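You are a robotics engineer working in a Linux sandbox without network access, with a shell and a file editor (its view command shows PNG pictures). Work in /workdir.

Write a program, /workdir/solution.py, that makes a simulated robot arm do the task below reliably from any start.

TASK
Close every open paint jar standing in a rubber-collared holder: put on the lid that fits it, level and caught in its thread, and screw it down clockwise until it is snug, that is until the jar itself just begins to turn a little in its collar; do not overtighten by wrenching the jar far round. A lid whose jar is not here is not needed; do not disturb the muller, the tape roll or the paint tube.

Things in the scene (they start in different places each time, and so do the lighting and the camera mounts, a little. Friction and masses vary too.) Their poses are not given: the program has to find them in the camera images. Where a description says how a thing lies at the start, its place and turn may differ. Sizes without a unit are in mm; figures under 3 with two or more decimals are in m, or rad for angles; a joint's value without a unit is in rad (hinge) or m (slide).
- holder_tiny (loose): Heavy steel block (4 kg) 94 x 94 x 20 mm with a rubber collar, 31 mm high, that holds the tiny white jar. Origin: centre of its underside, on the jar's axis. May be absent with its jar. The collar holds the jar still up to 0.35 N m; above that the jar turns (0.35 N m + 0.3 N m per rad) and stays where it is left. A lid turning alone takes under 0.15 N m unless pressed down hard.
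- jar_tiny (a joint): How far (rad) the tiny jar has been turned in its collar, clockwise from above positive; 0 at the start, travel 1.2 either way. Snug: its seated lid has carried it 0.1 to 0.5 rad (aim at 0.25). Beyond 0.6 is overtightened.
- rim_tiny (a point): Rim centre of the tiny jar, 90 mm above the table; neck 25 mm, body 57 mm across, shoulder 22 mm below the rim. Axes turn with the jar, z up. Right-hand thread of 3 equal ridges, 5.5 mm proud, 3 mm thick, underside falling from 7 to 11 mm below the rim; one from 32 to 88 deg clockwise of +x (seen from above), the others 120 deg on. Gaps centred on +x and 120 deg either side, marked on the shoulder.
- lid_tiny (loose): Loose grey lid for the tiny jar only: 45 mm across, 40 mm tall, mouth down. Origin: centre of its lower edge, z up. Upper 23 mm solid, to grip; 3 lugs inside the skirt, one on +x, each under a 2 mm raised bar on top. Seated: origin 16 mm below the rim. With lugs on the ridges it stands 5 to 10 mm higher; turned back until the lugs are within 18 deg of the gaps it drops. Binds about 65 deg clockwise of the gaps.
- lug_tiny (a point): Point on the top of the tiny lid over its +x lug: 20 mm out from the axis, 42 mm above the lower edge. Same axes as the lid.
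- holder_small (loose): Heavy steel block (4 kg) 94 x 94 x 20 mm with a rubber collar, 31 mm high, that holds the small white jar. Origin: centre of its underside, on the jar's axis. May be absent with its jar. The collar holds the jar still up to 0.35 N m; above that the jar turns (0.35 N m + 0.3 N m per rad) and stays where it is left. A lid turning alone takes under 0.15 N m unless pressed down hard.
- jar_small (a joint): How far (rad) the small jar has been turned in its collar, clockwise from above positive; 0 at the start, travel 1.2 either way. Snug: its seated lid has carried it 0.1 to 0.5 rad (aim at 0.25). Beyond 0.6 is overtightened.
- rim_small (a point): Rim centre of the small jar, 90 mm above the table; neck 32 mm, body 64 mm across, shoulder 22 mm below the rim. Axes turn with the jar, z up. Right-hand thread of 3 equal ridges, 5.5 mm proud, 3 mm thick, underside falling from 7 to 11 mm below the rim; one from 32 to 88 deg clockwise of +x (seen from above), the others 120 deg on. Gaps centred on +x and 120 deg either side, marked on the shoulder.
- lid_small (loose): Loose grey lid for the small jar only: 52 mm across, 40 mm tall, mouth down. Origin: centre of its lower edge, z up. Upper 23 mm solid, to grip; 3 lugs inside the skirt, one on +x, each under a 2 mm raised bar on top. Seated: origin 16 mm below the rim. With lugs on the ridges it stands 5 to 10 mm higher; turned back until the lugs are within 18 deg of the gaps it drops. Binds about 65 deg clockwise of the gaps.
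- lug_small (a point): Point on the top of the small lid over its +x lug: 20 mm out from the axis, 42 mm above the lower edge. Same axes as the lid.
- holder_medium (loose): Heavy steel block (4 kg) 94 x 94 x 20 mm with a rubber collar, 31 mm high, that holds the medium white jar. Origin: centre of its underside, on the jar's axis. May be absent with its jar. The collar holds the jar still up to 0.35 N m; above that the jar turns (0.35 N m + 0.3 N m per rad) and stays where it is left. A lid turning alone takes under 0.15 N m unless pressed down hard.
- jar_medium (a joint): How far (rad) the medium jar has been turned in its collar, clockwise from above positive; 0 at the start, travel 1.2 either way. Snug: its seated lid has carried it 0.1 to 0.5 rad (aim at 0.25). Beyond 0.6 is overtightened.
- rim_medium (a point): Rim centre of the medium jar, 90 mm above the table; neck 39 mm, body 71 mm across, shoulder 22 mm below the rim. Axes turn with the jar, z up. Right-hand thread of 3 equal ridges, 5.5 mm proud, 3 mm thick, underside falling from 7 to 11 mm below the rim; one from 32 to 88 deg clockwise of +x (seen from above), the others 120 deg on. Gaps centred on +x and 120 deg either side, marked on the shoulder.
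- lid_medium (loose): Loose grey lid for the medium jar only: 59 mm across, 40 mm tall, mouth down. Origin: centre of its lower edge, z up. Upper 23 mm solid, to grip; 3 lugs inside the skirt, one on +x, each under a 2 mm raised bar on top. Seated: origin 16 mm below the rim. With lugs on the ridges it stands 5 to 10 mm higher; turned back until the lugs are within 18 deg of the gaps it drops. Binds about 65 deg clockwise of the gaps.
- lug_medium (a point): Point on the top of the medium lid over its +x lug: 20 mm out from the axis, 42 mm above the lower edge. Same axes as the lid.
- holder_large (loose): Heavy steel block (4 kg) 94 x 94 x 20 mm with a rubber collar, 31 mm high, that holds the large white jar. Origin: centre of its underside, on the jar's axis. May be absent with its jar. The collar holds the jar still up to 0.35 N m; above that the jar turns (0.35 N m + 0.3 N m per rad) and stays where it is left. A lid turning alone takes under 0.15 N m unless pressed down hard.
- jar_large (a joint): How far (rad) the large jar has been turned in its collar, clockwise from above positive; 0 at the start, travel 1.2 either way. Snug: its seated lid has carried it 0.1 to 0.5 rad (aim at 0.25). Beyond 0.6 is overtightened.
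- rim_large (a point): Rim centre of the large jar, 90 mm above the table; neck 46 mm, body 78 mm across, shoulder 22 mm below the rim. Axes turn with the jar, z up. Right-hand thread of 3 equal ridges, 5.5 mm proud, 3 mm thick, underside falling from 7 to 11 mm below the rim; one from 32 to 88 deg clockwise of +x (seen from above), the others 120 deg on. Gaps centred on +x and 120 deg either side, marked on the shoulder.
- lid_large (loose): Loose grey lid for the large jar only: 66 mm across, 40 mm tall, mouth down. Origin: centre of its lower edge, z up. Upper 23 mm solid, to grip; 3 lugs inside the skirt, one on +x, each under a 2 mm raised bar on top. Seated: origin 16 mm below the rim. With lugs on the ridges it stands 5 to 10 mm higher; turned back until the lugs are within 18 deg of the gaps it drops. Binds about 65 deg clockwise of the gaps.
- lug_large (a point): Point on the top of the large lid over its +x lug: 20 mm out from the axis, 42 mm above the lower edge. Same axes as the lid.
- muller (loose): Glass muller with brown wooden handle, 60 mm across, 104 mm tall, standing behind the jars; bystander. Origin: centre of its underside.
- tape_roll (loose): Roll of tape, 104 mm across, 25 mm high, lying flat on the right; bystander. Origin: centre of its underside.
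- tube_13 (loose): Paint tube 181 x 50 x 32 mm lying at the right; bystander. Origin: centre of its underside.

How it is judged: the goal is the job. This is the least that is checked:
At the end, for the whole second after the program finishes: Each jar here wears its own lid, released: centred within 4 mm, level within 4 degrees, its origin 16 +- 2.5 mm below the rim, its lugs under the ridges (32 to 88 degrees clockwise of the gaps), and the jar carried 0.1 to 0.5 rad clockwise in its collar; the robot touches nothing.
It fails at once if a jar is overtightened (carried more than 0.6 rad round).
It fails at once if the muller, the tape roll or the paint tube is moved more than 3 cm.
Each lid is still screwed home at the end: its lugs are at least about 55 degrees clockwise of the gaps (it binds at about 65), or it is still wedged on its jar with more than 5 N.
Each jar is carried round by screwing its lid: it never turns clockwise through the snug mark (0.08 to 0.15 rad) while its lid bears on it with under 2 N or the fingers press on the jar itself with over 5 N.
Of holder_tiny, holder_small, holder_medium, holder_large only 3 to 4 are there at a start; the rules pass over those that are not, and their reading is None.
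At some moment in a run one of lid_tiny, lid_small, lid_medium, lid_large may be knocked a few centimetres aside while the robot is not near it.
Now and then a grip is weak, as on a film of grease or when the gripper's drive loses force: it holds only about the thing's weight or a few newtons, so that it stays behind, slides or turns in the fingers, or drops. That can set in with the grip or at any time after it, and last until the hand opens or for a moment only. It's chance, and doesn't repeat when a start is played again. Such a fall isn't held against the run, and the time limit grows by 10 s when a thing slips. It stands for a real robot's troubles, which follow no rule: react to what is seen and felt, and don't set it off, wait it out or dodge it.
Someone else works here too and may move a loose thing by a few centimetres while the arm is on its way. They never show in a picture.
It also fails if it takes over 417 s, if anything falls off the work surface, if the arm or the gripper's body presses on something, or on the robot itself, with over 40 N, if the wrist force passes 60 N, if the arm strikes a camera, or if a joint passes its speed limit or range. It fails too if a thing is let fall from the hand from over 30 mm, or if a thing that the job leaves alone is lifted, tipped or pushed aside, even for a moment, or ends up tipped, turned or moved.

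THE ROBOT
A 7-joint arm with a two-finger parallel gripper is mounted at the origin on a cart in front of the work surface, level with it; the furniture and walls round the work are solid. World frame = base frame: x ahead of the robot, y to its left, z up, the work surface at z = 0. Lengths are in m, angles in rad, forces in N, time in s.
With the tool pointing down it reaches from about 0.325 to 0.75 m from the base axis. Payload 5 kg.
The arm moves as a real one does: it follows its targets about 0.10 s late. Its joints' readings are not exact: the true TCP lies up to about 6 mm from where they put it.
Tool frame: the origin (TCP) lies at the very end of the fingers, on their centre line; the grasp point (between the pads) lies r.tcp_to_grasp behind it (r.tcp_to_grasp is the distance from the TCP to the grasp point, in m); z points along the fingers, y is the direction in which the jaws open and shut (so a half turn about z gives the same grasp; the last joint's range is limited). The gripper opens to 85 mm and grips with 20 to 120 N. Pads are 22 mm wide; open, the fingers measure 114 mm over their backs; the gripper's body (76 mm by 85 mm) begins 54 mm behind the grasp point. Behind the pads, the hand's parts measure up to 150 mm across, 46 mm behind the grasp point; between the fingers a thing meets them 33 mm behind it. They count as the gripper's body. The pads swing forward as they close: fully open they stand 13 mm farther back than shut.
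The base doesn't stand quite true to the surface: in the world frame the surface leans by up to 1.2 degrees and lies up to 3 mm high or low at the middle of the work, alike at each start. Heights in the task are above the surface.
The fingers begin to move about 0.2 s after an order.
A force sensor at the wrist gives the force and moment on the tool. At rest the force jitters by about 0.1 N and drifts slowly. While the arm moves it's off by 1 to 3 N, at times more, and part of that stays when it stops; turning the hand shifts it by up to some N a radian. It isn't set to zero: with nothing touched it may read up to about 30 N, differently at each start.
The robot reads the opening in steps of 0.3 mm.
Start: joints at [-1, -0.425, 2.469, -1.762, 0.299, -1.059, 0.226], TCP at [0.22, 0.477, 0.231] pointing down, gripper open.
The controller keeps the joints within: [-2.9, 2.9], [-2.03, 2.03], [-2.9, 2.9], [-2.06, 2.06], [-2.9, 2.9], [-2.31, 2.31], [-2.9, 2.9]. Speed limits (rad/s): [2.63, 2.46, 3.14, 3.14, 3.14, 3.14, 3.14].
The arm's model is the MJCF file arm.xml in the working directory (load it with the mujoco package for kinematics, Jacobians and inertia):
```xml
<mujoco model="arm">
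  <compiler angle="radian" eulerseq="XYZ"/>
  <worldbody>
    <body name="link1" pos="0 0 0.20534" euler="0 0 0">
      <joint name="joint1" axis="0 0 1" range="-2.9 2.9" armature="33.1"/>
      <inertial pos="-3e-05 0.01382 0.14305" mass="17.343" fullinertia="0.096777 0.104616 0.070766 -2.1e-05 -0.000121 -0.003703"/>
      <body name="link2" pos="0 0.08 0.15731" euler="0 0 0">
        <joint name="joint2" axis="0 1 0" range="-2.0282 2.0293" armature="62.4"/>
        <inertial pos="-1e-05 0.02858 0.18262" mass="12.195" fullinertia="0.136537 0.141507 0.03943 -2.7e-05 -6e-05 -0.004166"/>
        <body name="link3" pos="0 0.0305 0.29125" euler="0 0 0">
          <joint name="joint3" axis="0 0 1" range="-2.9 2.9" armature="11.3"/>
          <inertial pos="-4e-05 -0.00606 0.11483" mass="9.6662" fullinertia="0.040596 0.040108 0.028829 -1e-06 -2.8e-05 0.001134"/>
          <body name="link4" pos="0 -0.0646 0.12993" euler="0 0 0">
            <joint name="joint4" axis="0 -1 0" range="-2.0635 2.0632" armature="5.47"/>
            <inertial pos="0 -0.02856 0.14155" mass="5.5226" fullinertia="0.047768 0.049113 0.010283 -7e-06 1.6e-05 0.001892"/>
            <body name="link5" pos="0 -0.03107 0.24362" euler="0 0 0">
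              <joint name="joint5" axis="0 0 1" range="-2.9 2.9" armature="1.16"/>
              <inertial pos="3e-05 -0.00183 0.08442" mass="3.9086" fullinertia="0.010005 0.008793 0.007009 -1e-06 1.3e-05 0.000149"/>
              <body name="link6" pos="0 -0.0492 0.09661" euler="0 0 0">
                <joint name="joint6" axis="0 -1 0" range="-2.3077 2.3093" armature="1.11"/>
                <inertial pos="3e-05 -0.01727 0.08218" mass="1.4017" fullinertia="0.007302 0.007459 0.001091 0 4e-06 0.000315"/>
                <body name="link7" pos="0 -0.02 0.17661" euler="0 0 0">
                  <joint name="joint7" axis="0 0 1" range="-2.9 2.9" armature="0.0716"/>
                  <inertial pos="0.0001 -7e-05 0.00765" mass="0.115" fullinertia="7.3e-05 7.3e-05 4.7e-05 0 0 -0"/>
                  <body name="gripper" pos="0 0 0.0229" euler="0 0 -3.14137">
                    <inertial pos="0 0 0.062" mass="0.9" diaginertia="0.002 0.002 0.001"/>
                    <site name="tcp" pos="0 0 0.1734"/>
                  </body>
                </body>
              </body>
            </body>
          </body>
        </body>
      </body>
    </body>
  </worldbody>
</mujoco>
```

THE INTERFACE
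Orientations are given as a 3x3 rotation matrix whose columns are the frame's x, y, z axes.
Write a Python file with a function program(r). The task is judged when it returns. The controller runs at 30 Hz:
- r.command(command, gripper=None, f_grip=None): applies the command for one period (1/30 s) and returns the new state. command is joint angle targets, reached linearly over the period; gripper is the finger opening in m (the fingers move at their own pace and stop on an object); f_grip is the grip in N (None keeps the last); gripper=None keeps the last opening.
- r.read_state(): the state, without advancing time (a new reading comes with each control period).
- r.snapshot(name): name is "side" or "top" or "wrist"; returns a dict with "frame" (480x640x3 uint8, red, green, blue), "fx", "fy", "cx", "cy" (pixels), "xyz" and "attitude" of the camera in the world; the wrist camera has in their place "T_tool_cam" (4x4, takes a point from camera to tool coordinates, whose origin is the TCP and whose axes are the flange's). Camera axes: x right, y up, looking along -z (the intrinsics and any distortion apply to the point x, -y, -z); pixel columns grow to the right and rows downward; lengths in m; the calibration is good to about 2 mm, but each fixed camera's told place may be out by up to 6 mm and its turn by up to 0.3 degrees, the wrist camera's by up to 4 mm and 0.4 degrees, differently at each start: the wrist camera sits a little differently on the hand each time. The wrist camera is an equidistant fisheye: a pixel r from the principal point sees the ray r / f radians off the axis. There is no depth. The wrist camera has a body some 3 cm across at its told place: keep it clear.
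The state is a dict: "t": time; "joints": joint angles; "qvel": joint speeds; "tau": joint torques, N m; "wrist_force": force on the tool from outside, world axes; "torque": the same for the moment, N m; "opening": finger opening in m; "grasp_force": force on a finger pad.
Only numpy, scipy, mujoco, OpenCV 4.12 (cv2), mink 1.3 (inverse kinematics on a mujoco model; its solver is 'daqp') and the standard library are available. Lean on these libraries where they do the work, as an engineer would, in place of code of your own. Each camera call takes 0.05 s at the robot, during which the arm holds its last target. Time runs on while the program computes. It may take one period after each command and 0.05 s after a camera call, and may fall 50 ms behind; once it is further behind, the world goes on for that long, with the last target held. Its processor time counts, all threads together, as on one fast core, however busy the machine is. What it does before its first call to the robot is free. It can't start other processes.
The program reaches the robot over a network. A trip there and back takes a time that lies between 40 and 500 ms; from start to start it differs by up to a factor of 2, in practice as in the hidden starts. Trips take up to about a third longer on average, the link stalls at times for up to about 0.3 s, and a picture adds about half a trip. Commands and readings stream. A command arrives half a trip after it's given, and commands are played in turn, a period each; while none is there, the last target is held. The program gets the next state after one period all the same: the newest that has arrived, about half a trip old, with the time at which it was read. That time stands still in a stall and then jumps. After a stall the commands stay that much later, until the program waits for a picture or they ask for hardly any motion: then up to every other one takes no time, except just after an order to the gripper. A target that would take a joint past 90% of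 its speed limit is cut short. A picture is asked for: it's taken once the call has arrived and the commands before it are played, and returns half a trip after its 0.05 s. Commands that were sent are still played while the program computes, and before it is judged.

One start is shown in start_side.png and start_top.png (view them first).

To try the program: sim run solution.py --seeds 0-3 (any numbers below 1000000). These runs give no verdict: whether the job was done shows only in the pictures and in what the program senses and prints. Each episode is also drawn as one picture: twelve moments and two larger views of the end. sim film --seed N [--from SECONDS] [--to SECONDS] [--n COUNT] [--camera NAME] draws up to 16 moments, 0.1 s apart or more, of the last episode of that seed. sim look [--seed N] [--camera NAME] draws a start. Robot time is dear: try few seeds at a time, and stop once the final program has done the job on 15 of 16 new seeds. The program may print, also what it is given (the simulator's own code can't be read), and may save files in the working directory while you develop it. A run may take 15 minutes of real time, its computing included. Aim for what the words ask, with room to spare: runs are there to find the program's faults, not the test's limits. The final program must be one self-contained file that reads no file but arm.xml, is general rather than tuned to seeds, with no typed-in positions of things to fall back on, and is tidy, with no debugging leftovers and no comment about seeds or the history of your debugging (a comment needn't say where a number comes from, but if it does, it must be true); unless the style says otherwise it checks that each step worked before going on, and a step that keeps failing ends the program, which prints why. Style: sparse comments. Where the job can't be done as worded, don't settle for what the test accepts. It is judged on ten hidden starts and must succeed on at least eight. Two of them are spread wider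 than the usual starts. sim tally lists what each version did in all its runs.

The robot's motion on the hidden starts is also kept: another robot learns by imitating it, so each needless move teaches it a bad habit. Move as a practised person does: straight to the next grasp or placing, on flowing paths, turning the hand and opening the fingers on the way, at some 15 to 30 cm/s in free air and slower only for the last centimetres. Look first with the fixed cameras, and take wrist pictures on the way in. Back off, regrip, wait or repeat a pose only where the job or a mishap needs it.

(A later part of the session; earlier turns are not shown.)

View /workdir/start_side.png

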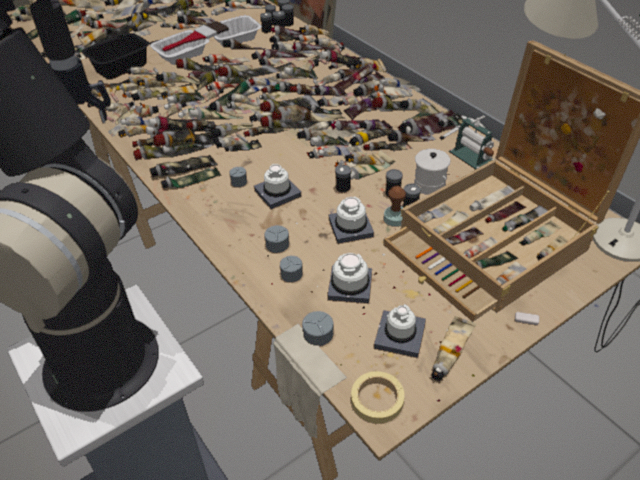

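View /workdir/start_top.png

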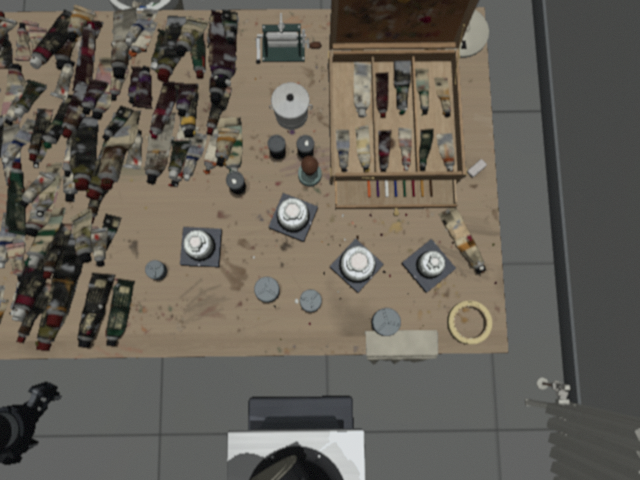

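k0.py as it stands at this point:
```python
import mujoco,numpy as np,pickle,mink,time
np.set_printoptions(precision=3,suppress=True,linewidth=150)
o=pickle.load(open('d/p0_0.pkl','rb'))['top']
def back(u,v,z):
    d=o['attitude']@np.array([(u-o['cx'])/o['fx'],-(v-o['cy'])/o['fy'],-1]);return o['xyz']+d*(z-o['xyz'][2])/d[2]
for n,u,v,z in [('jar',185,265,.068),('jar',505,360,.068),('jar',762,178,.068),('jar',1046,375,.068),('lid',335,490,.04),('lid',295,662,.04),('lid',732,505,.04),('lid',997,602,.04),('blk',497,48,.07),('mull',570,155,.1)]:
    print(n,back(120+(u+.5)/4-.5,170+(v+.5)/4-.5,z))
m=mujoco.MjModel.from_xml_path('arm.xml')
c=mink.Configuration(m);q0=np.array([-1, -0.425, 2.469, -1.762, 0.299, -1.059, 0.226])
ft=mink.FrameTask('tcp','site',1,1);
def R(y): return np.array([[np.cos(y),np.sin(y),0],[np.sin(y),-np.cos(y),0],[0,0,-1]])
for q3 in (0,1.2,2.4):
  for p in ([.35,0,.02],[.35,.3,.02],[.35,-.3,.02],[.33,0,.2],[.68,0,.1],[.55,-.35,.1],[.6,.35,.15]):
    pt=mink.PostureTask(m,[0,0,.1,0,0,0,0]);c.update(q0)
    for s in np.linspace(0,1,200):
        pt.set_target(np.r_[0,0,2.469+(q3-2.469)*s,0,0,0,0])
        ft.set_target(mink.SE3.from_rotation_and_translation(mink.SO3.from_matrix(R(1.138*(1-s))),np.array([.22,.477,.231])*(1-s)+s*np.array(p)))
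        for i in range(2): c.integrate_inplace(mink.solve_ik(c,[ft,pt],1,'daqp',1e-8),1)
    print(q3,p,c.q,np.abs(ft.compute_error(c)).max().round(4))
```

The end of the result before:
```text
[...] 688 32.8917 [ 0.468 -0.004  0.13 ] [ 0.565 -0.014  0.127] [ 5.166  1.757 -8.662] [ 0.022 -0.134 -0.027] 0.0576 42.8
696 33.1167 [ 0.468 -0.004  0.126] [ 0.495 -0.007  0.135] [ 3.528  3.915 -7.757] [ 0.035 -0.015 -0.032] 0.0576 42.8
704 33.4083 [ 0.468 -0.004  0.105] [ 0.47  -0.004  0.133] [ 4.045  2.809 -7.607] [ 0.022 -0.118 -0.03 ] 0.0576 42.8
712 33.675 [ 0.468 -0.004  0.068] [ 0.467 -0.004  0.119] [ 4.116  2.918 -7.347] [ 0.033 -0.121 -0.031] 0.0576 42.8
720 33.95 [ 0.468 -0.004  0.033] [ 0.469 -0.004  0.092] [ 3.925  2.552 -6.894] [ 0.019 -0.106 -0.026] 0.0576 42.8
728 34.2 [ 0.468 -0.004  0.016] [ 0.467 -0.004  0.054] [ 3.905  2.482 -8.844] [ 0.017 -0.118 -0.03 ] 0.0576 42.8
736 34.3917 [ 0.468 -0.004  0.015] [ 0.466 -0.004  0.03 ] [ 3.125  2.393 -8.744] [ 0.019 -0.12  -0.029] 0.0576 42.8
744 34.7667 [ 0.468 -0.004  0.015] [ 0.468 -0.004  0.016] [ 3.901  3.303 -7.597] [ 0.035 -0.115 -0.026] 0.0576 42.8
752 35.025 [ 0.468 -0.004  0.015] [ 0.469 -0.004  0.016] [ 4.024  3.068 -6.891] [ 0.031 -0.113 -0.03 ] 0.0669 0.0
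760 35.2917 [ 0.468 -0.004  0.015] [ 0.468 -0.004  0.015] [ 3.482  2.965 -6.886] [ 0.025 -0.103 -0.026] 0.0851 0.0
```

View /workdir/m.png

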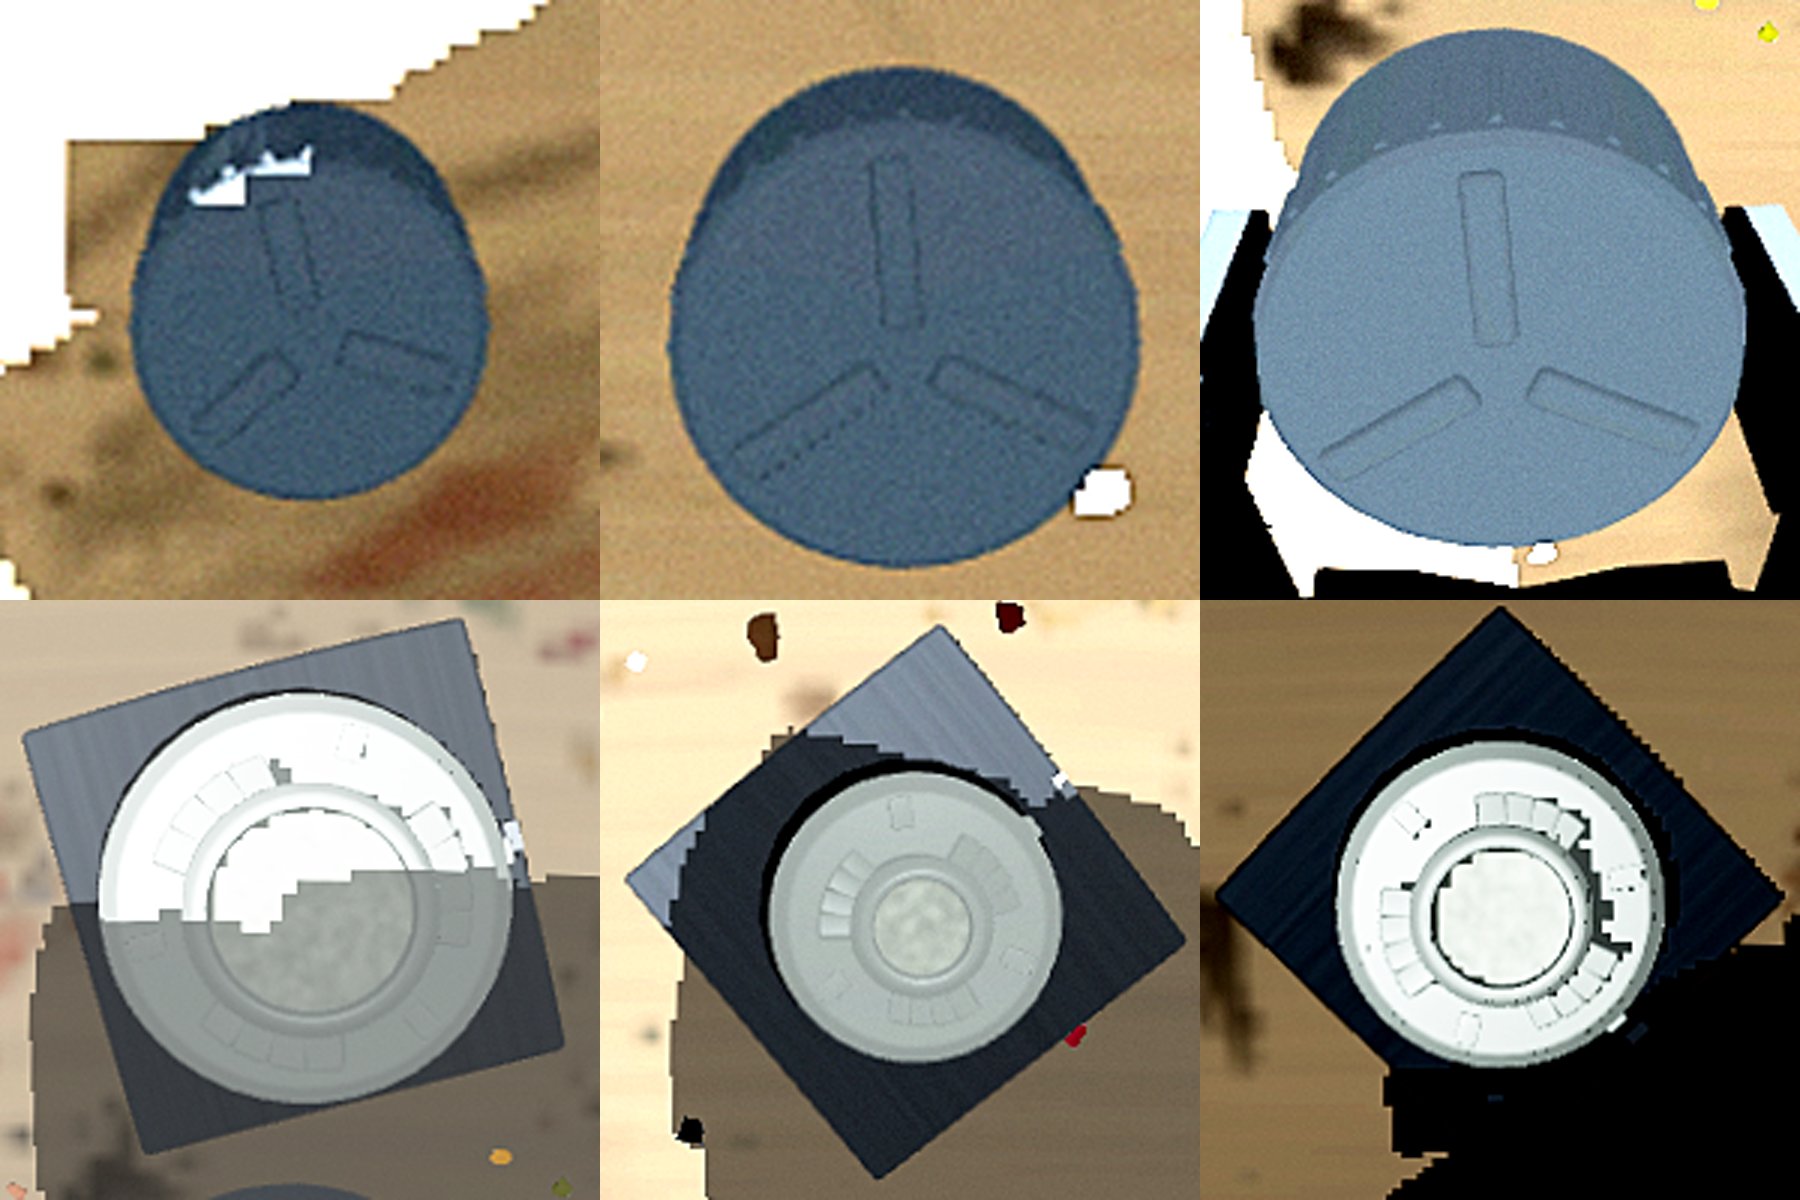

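```bash
cd /workdir; cat > a2.py <<'E'
exec(open('a1.py').read().split('def z(')[0])
for i in list(range(456,500))+list(range(398,410))+list(range(745,760)):
    q,s=L[i];print(i,s['t'],fk(q)*1e3,(fk(s['joints'])*1e3).round(1),(s['joints']*1e3)[[1,3,5]].round(1),(q*1e3)[[1,3,5]].round(1),s['wrist_force'].round(1),round(s['opening'],4),round(s['grasp_force'],1))
J=pickle.load(open('d/p0_0.pkl','rb'))['wrist']['frame'][...,::-1]
f=lambda a:cv2.resize((255*(a[285:480,120:540]/255.)**.6).astype('u1'),None,fx=4,fy=4,interpolation=cv2.INTER_CUBIC)
cv2.imwrite('m.png',np.vstack([f(I[8]),f(J)]))
E
python a2.py
```

View /workdir/m.png

```text
456 21.5833 [468.051  -4.007 130.   ] [467.4  -4.  129.2] [  522.4 -1773.2  -847.6] [  521.2 -1772.2  -848.2] [ 3.6  3.2 -8.5] 0.0576 42.8
457 21.6167 [468.389  -4.05  130.   ] [466.9  -4.1 128.3] [  524.4 -1773.2  -847.7] [  521.8 -1771.1  -848.7] [ 3.8  3.1 -8.5] 0.0576 42.8
458 21.65 [469.244  -4.16  130.   ] [466.6  -4.1 127.6] [  525.8 -1773.2  -847.8] [  523.3 -1768.3  -850. ] [ 3.8  3.4 -8.6] 0.0576 42.8
459 21.6833 [470.787  -4.359 130.   ] [466.3  -4.1 127.2] [  526.7 -1773.1  -847.9] [  526.2 -1763.1  -852.3] [ 3.9  3.2 -8.8] 0.0576 42.8
460 21.725 [473.136  -4.662 130.   ] [466.4  -4.1 127.2] [  526.9 -1772.9  -847.9] [  530.5 -1755.2  -855.9] [ 3.9  3.  -8.3] 0.0576 42.8
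461 21.7583 [476.363  -5.077 130.   ] [466.5  -4.1 127.3] [  526.6 -1772.9  -848. ] [  536.4 -1744.3  -860.8] [ 4.   3.4 -8.2] 0.0576 42.8
462 21.8417 [480.492  -5.609 130.   ] [467.1  -4.1 128.3] [  524.7 -1772.6  -848. ] [  544.  -1730.3  -867.2] [ 4.3  3.3 -7.9] 0.0576 42.8
463 21.875 [485.51   -6.255 130.   ] [467.3  -4.  128.8] [  523.7 -1772.6  -848. ] [  553.3 -1713.2  -875.1] [ 3.9  2.7 -8. ] 0.0576 42.8
464 21.9083 [491.368  -7.01  130.   ] [467.5  -4.  129.2] [  522.7 -1772.6  -848. ] [  564.2 -1693.   -884.3] [ 3.9  2.9 -7.5] 0.0576 42.8
465 21.9417 [497.99   -7.862 130.   ] [467.8  -4.  129.6] [  521.9 -1772.4  -848.1] [  576.6 -1670.   -895. ] [ 3.9  3.3 -7.6] 0.0576 42.8
466 21.975 [505.269  -8.8   130.   ] [468.1  -3.9 130. ] [  521.3 -1772.   -848.4] [  590.3 -1644.4  -906.9] [ 3.3  3.  -7.7] 0.0576 42.8
467 22.0083 [513.083  -9.806 130.   ] [468.6  -3.9 130.4] [  521.2 -1770.7  -849.1] [  605.1 -1616.5  -920. ] [ 3.3  3.3 -8. ] 0.0576 42.8
468 22.0333 [521.289 -10.863 130.   ] [469.3  -3.8 130.8] [  521.5 -1768.7  -850.2] [  620.9 -1586.8  -934. ] [ 2.9  3.3 -7.7] 0.0576 42.8
469 22.0667 [529.736 -11.951 130.   ] [470.9  -3.8 131.4] [  522.6 -1764.3  -852.4] [  637.2 -1555.7  -948.7] [ 3.3  2.9 -7.5] 0.0576 42.8
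470 22.1 [538.264 -13.049 130.   ] [473.2  -3.8 132. ] [  524.9 -1757.6  -855.6] [  653.9 -1523.8  -963.9] [ 3.4  2.6 -7. ] 0.0576 42.8
471 22.1083 [546.711 -14.137 130.   ] [473.9  -3.8 132.2] [  525.7 -1755.5  -856.4] [  670.6 -1491.7  -979.3] [ 3.5  2.7 -7.7] 0.0576 42.8
472 22.1417 [554.917 -15.194 130.   ] [476.7  -4.  132.6] [  529.5 -1746.9  -860.1] [  687.1 -1459.9  -994.7] [ 3.7  3.3 -8.1] 0.0576 42.8
473 22.15 [562.731 -16.2   130.   ] [477.4  -4.1 132.7] [  530.6 -1744.5  -861.2] [  702.9 -1429.  -1009.6] [ 3.2  3.2 -8.5] 0.0576 42.8
474 22.15 [570.01  -17.138 130.   ] [477.4  -4.1 132.7] [  530.6 -1744.5  -861.2] [  717.9 -1399.8 -1023.8] [ 3.2  3.2 -8.5] 0.0576 42.8
475 22.15 [576.632 -17.99  130.   ] [477.4  -4.1 132.7] [  530.6 -1744.5  -861.2] [  731.8 -1372.8 -1037.1] [ 3.2  3.2 -8.5] 0.0576 42.8
476 22.15 [582.49  -18.745 130.   ] [477.4  -4.1 132.7] [  530.6 -1744.5  -861.2] [  744.2 -1348.4 -1049. ] [ 3.2  3.2 -8.5] 0.0576 42.8
477 22.15 [587.508 -19.391 130.   ] [477.4  -4.1 132.7] [  530.6 -1744.5  -861.2] [  754.9 -1327.3 -1059.4] [ 3.2  3.2 -8.5] 0.0576 42.8
478 22.375 [591.637 -19.923 130.   ] [516.6  -9.2 133.1] [  602.8 -1609.5  -922.8] [  763.8 -1309.7 -1068.1] [ 6.1  4.3 -6.3] 0.0576 42.8
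479 22.4083 [594.864 -20.338 130.   ] [520.8 -10.3 130.8] [  616.  -1593.1  -928.6] [  770.9 -1295.7 -1075. ] [ 6.7  2.8 -7.2] 0.0576 42.8
480 22.425 [597.213 -20.641 130.   ] [521.6 -10.7 129.2] [  621.5 -1588.4  -930. ] [  776.  -1285.5 -1080.1] [ 6.8  3.2 -7.4] 0.0576 42.8
481 22.4583 [598.756 -20.84  130.   ] [521.2 -11.5 125.8] [  630.  -1584.7  -931.6] [  779.4 -1278.8 -1083.4] [ 5.1  3.3 -8.6] 0.0576 42.8
482 22.4917 [599.611 -20.95  130.   ] [519.3 -12.  123.2] [  634.7 -1585.4  -932.5] [  781.3 -1275.  -1085.3] [ 3.3  2.6 -9.7] 0.0576 42.8
483 22.525 [599.949 -20.993 130.   ] [518.2 -12.1 122.4] [  636.1 -1585.7  -934.2] [  782.1 -1273.5 -1086. ] [  2.2   3.1 -10.5] 0.0576 42.8
484 22.5667 [600. -21. 130.] [520.9 -12.  124.9] [  636.7 -1575.5  -942.4] [  782.2 -1273.3 -1086.1] [-0.5  3.1 -9.5] 0.0576 42.8
485 23.2417 [600.012 -21.    130.   ] [601.1 -21.  134.4] [  774.1 -1274.8 -1086. ] [  782.2 -1273.3 -1086.1] [ 3.3  3.  -7.2] 0.0576 42.8
486 23.275 [600.089 -21.    130.   ] [601.7 -20.9 135.4] [  772.7 -1274.4 -1085.9] [  782.4 -1272.9 -1086.3] [ 3.6  3.1 -7.6] 0.0576 42.8
487 23.3 [600.283 -21.    130.   ] [601.8 -20.9 135.7] [  772.1 -1274.2 -1086. ] [  782.8 -1272.1 -1086.7] [ 3.8  3.2 -7.3] 0.0576 42.8
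488 23.3333 [600.633 -21.    130.   ] [601.9 -20.9 135.7] [  772.3 -1274.  -1086. ] [  783.6 -1270.5 -1087.5] [ 3.8  3.3 -7.7] 0.0576 42.8
489 23.3667 [601.167 -21.    130.   ] [601.7 -20.9 135.2] [  773.1 -1274.  -1086. ] [  784.7 -1268.2 -1088.7] [ 3.9  3.4 -7.4] 0.0576 42.8
490 23.4167 [601.901 -21.    130.   ] [601.3 -21.  134.1] [  775.1 -1273.9 -1086.1] [  786.4 -1265.  -1090.3] [ 3.8  3.2 -7.8] 0.0576 42.8
491 23.45 [602.839 -21.    130.   ] [600.9 -20.9 133. ] [  776.8 -1273.9 -1086.1] [  788.4 -1260.8 -1092.3] [ 3.4  3.1 -7.8] 0.0576 42.8
492 23.4833 [603.979 -21.    130.   ] [600.5 -21.  131.9] [  778.6 -1274.  -1086.1] [  791.  -1255.8 -1094.8] [ 3.9  3.3 -7.9] 0.0576 42.8
493 23.5167 [605.311 -21.    130.   ] [600.1 -21.  131. ] [  780.3 -1273.9 -1086.1] [  794.  -1249.9 -1097.8] [ 3.6  3.6 -8.1] 0.0576 42.8
494 23.55 [606.816 -21.    130.   ] [599.9 -21.  130.2] [  781.6 -1273.8 -1086.1] [  797.3 -1243.1 -1101.1] [ 4.1  3.1 -8. ] 0.0576 42.8
495 23.5833 [608.47 -21.   130.  ] [599.7 -21.1 129.6] [  782.6 -1273.7 -1086.2] [  801.  -1235.7 -1104.8] [ 4.3  2.8 -8.2] 0.0576 42.8
496 23.6 [610.246 -21.    130.   ] [599.6 -21.  129.4] [  783.  -1273.6 -1086.2] [  805.1 -1227.7 -1108.8] [ 4.2  2.7 -8.3] 0.0576 42.8
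497 23.6333 [612.111 -21.    130.   ] [599.6 -21.  129.1] [  783.6 -1273.4 -1086.2] [  809.3 -1219.3 -1113. ] [ 3.9  2.6 -8.4] 0.0576 42.8
498 23.6667 [614.031 -21.    130.   ] [599.6 -21.  129. ] [  783.8 -1273.3 -1086.4] [  813.7 -1210.5 -1117.4] [ 3.5  2.5 -8.4] 0.0576 42.8
499 23.7083 [615.969 -21.    130.   ] [599.8 -21.  129.2] [  783.8 -1272.7 -1086.6] [  818.1 -1201.6 -1121.9] [ 3.4  2.4 -8.1] 0.0576 42.8
398 18.7083 [468.  -4.  13.] [468.1  -4.   13.1] [  739.1 -1841.   -561.4] [  739.1 -1841.1  -561.4] [ 3.8  3.  -7.2] 0.0808 0.0
399 18.7667 [468.  -4.  13.] [468.   -4.1  13. ] [  739.2 -1841.   -561.4] [  739.1 -1841.1  -561.4] [ 3.6  2.9 -7.3] 0.0732 0.0
400 18.8 [468.  -4.  13.] [468.  -4.  13.] [  739.2 -1841.   -561.4] [  739.1 -1841.1  -561.4] [ 3.7  2.9 -7.5] 0.0685 0.0
401 18.8333 [468.  -4.  13.] [468.  -4.  13.] [  739.2 -1841.   -561.4] [  739.1 -1841.1  -561.4] [ 3.7  2.4 -6.6] 0.0639 0.5
402 18.8667 [468.  -4.  13.] [468.  -4.  13.] [  739.2 -1841.   -561.4] [  739.1 -1841.1  -561.4] [ 3.8  2.3 -6.8] 0.0589 0.4
403 18.9 [468.  -4.  13.] [468.1  -4.   13.1] [  739.  -1841.   -561.4] [  739.1 -1841.1  -561.4] [-1.4  5.4 27.3] 0.0579 36.4
404 18.9333 [468.  -4.  13.] [468.1  -4.   13.1] [  739.  -1841.   -561.4] [  739.1 -1841.1  -561.4] [-1.5  3.7 21.6] 0.0579 36.3
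405 18.975 [468.  -4.  13.] [468.   -4.   13.1] [  738.9 -1841.   -561.5] [  739.1 -1841.1  -561.4] [-2.2  2.6 19.3] 0.0579 36.8
406 19.0083 [468.  -4.  13.] [468.1  -4.   13.1] [  738.9 -1841.   -561.5] [  739.1 -1841.1  -561.4] [-2.2  2.7 18.9] 0.0579 36.9
407 19.0417 [468.  -4.  13.] [468.1  -4.   13.1] [  738.9 -1841.1  -561.5] [  739.1 -1841.1  -561.4] [-2.2  2.6 18.9] 0.0579 36.9
408 19.0417 [468.  -4.  13.] [468.1  -4.   13.1] [  738.9 -1841.1  -561.5] [  739.1 -1841.1  -561.4] [-2.2  2.6 18.9] 0.0579 36.9
409 19.075 [468.  -4.  13.] [468.1  -4.   13.1] [  738.9 -1841.   -561.5] [  739.1 -1841.1  -561.4] [-2.1  2.5 19. ] 0.0579 36.9
745 34.8 [468.  -4.  15.] [468.4  -4.1  15.7] [  733.6 -1840.6  -566.4] [  735.  -1840.7  -565.9] [ 3.8  3.3 -7.7] 0.0576 42.8
746 34.8083 [468.  -4.  15.] [468.4  -4.1  15.7] [  733.5 -1840.6  -566.3] [  735.  -1840.7  -565.9] [ 4.   3.2 -7.6] 0.0576 42.8
747 34.8417 [468.  -4.  15.] [468.6  -4.1  15.8] [  733.3 -1840.6  -566.1] [  735.  -1840.7  -565.9] [ 3.8  3.2 -7.6] 0.0576 42.8
748 34.875 [468.  -4.  15.] [468.7  -4.   15.9] [  733.1 -1840.6  -566. ] [  735.  -1840.7  -565.9] [ 3.8  3.4 -7.3] 0.0576 42.8
749 34.9083 [468.  -4.  15.] [468.7  -4.   15.9] [  733.  -1840.6  -566. ] [  735.  -1840.7  -565.9] [ 3.9  3.1 -7.6] 0.0576 42.8
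750 34.9583 [468.  -4.  15.] [468.7  -4.   15.9] [  733.  -1840.6  -565.9] [  735.  -1840.7  -565.9] [ 3.8  2.9 -7.6] 0.0583 22.2
751 34.9917 [468.  -4.  15.] [468.7  -4.   15.9] [  733.  -1840.7  -565.9] [  735.  -1840.7  -565.9] [ 3.9  3.1 -6.9] 0.0622 0.0
752 35.025 [468.  -4.  15.] [468.7  -4.   15.9] [  733.  -1840.6  -566. ] [  735.  -1840.7  -565.9] [ 4.   3.1 -6.9] 0.0669 0.0
753 35.0583 [468.  -4.  15.] [468.7  -4.   15.9] [  733.  -1840.7  -565.9] [  735.  -1840.7  -565.9] [ 3.9  3.  -6.9] 0.0715 0.0
754 35.0917 [468.  -4.  15.] [468.7  -4.   15.9] [  733.1 -1840.7  -565.9] [  735.  -1840.7  -565.9] [ 4.1  2.9 -6.9] 0.0761 0.0
755 35.125 [468.  -4.  15.] [468.7  -4.   15.9] [  733.1 -1840.7  -565.9] [  735.  -1840.7  -565.9] [ 4.   2.9 -7.1] 0.0804 0.0
756 35.1583 [468.  -4.  15.] [468.6  -4.1  15.8] [  733.3 -1840.7  -566. ] [  735.  -1840.7  -565.9] [ 4.1  2.8 -6.9] 0.0844 0.0
757 35.1917 [468.  -4.  15.] [468.5  -4.   15.7] [  733.5 -1840.7  -565.9] [  735.  -1840.7  -565.9] [ 3.9  3.  -7. ] 0.0851 0.0
758 35.225 [468.  -4.  15.] [468.4  -4.1  15.6] [  733.8 -1840.7  -565.9] [  735.  -1840.7  -565.9] [ 3.9  2.9 -7. ] 0.0851 0.0
759 35.2583 [468.  -4.  15.] [468.3  -4.   15.5] [  734.  -1840.7  -565.9] [  735.  -1840.7  -565.9] [ 3.8  2.7 -6.9] 0.0851 0.0
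```

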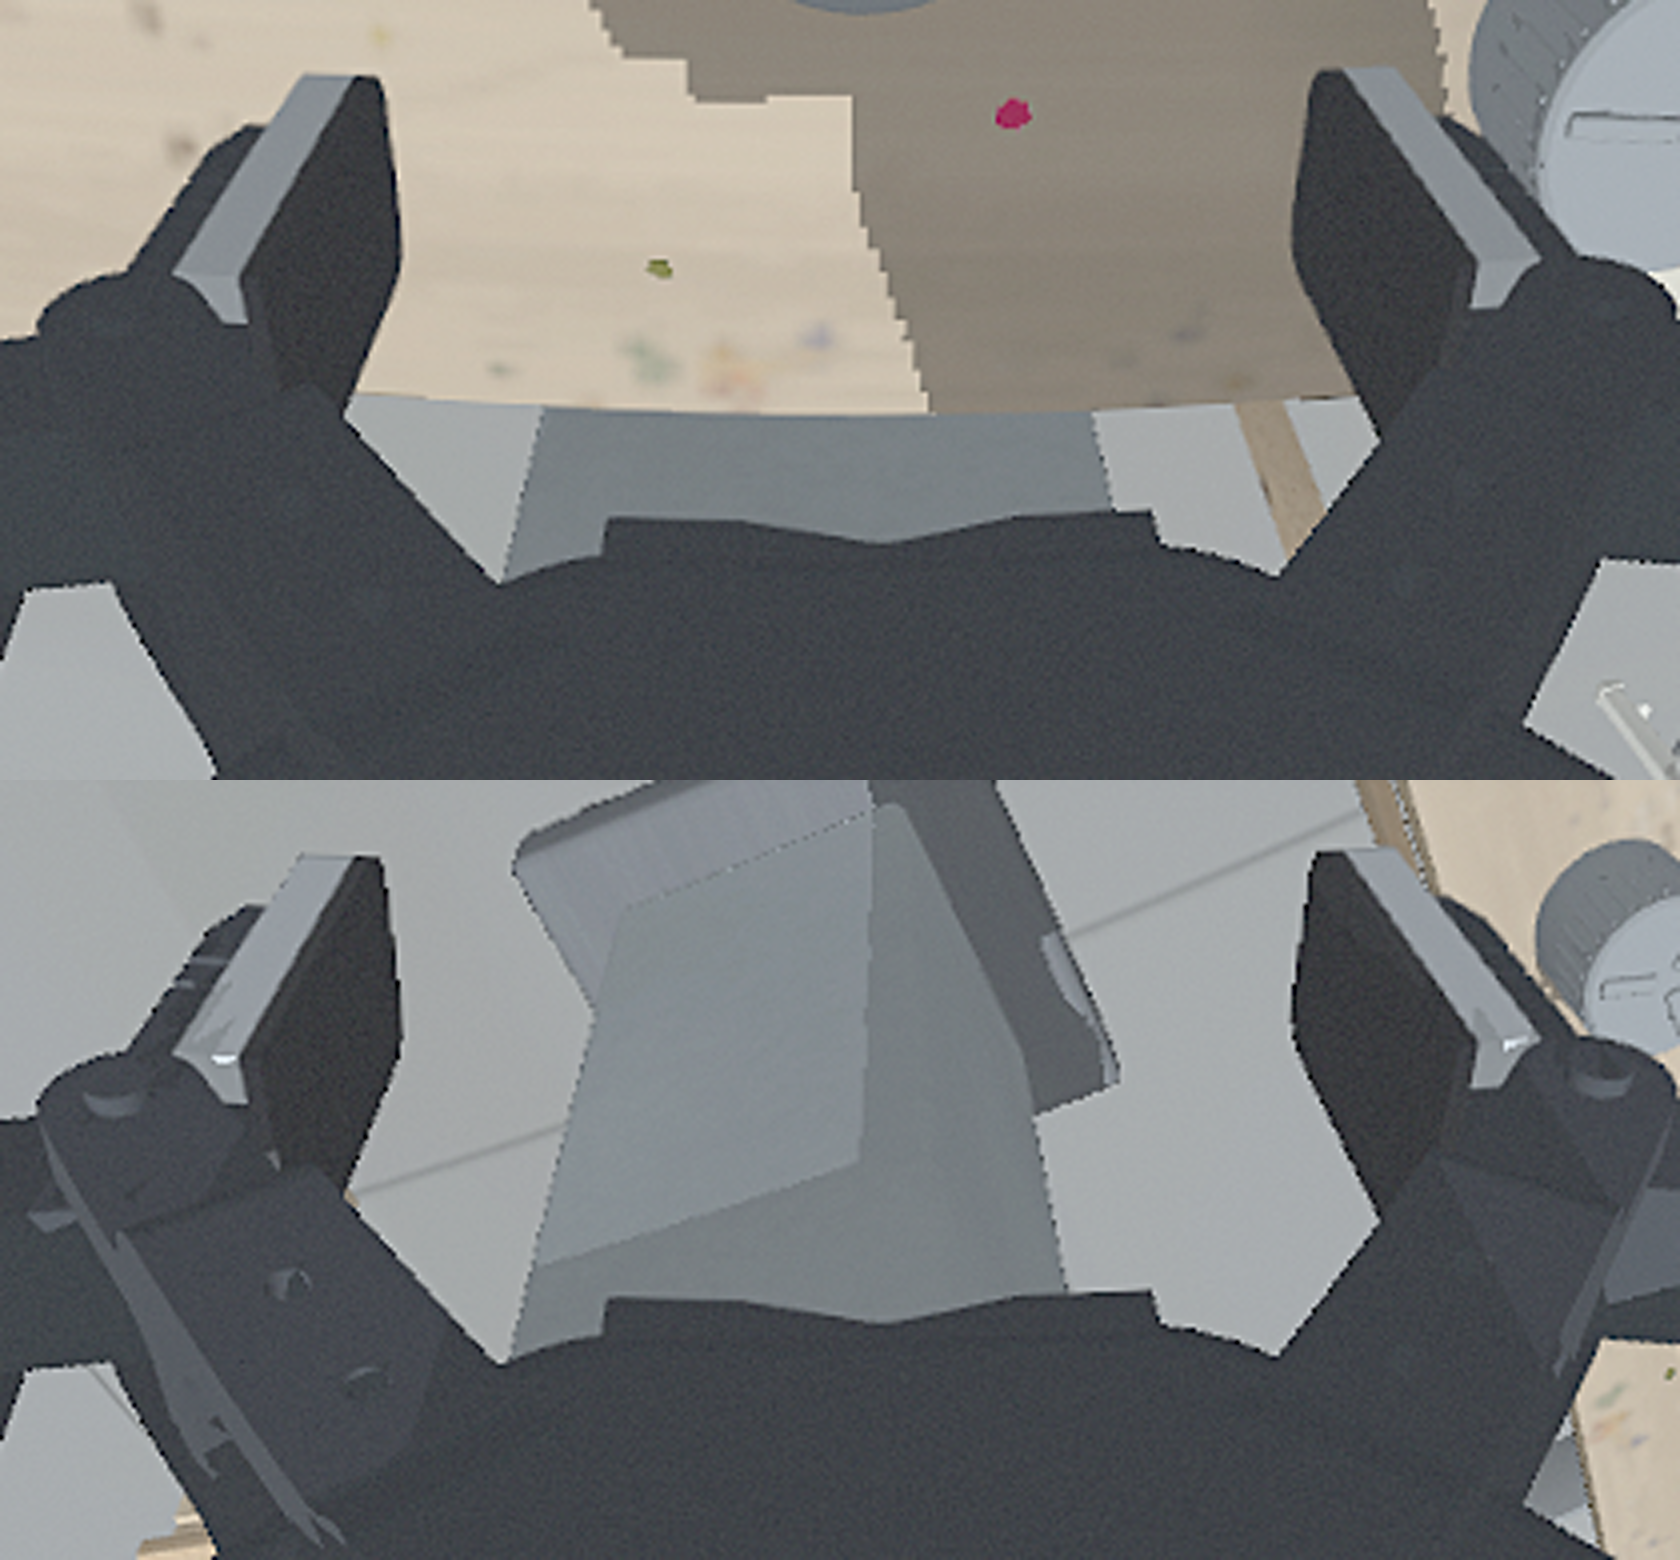

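```bash
cd /workdir; cat > a3.py <<'E'
exec(open('a1.py').read().split('def z(')[0])
def F(a):
    a=cv2.blur(a.astype('f4'),(2,2))+4;f=np.log(a[...,0]/a[...,2]);f-=np.median(f[(f<-.12)&(f>-.5)]);return cv2.applyColorMap(np.clip((f+.1)/.7*255,0,255).astype('u1'),cv2.COLORMAP_TURBO)
T=[cv2.imread(f'pics/look_{i}.png') for i in (1,2,3,4,7)]
A=[F(I[i]) for i in (1,7,13,6)]+[F(t) for t in T]
bar=cv2.applyColorMap(np.tile(np.linspace(0,255,1920).astype('u1'),(20,1)),cv2.COLORMAP_TURBO)
cv2.imwrite('m.png',np.vstack([np.hstack(A[i:i+3]) for i in (0,3,6)]+[bar]))
E
python a3.py
```

View /workdir/m.png

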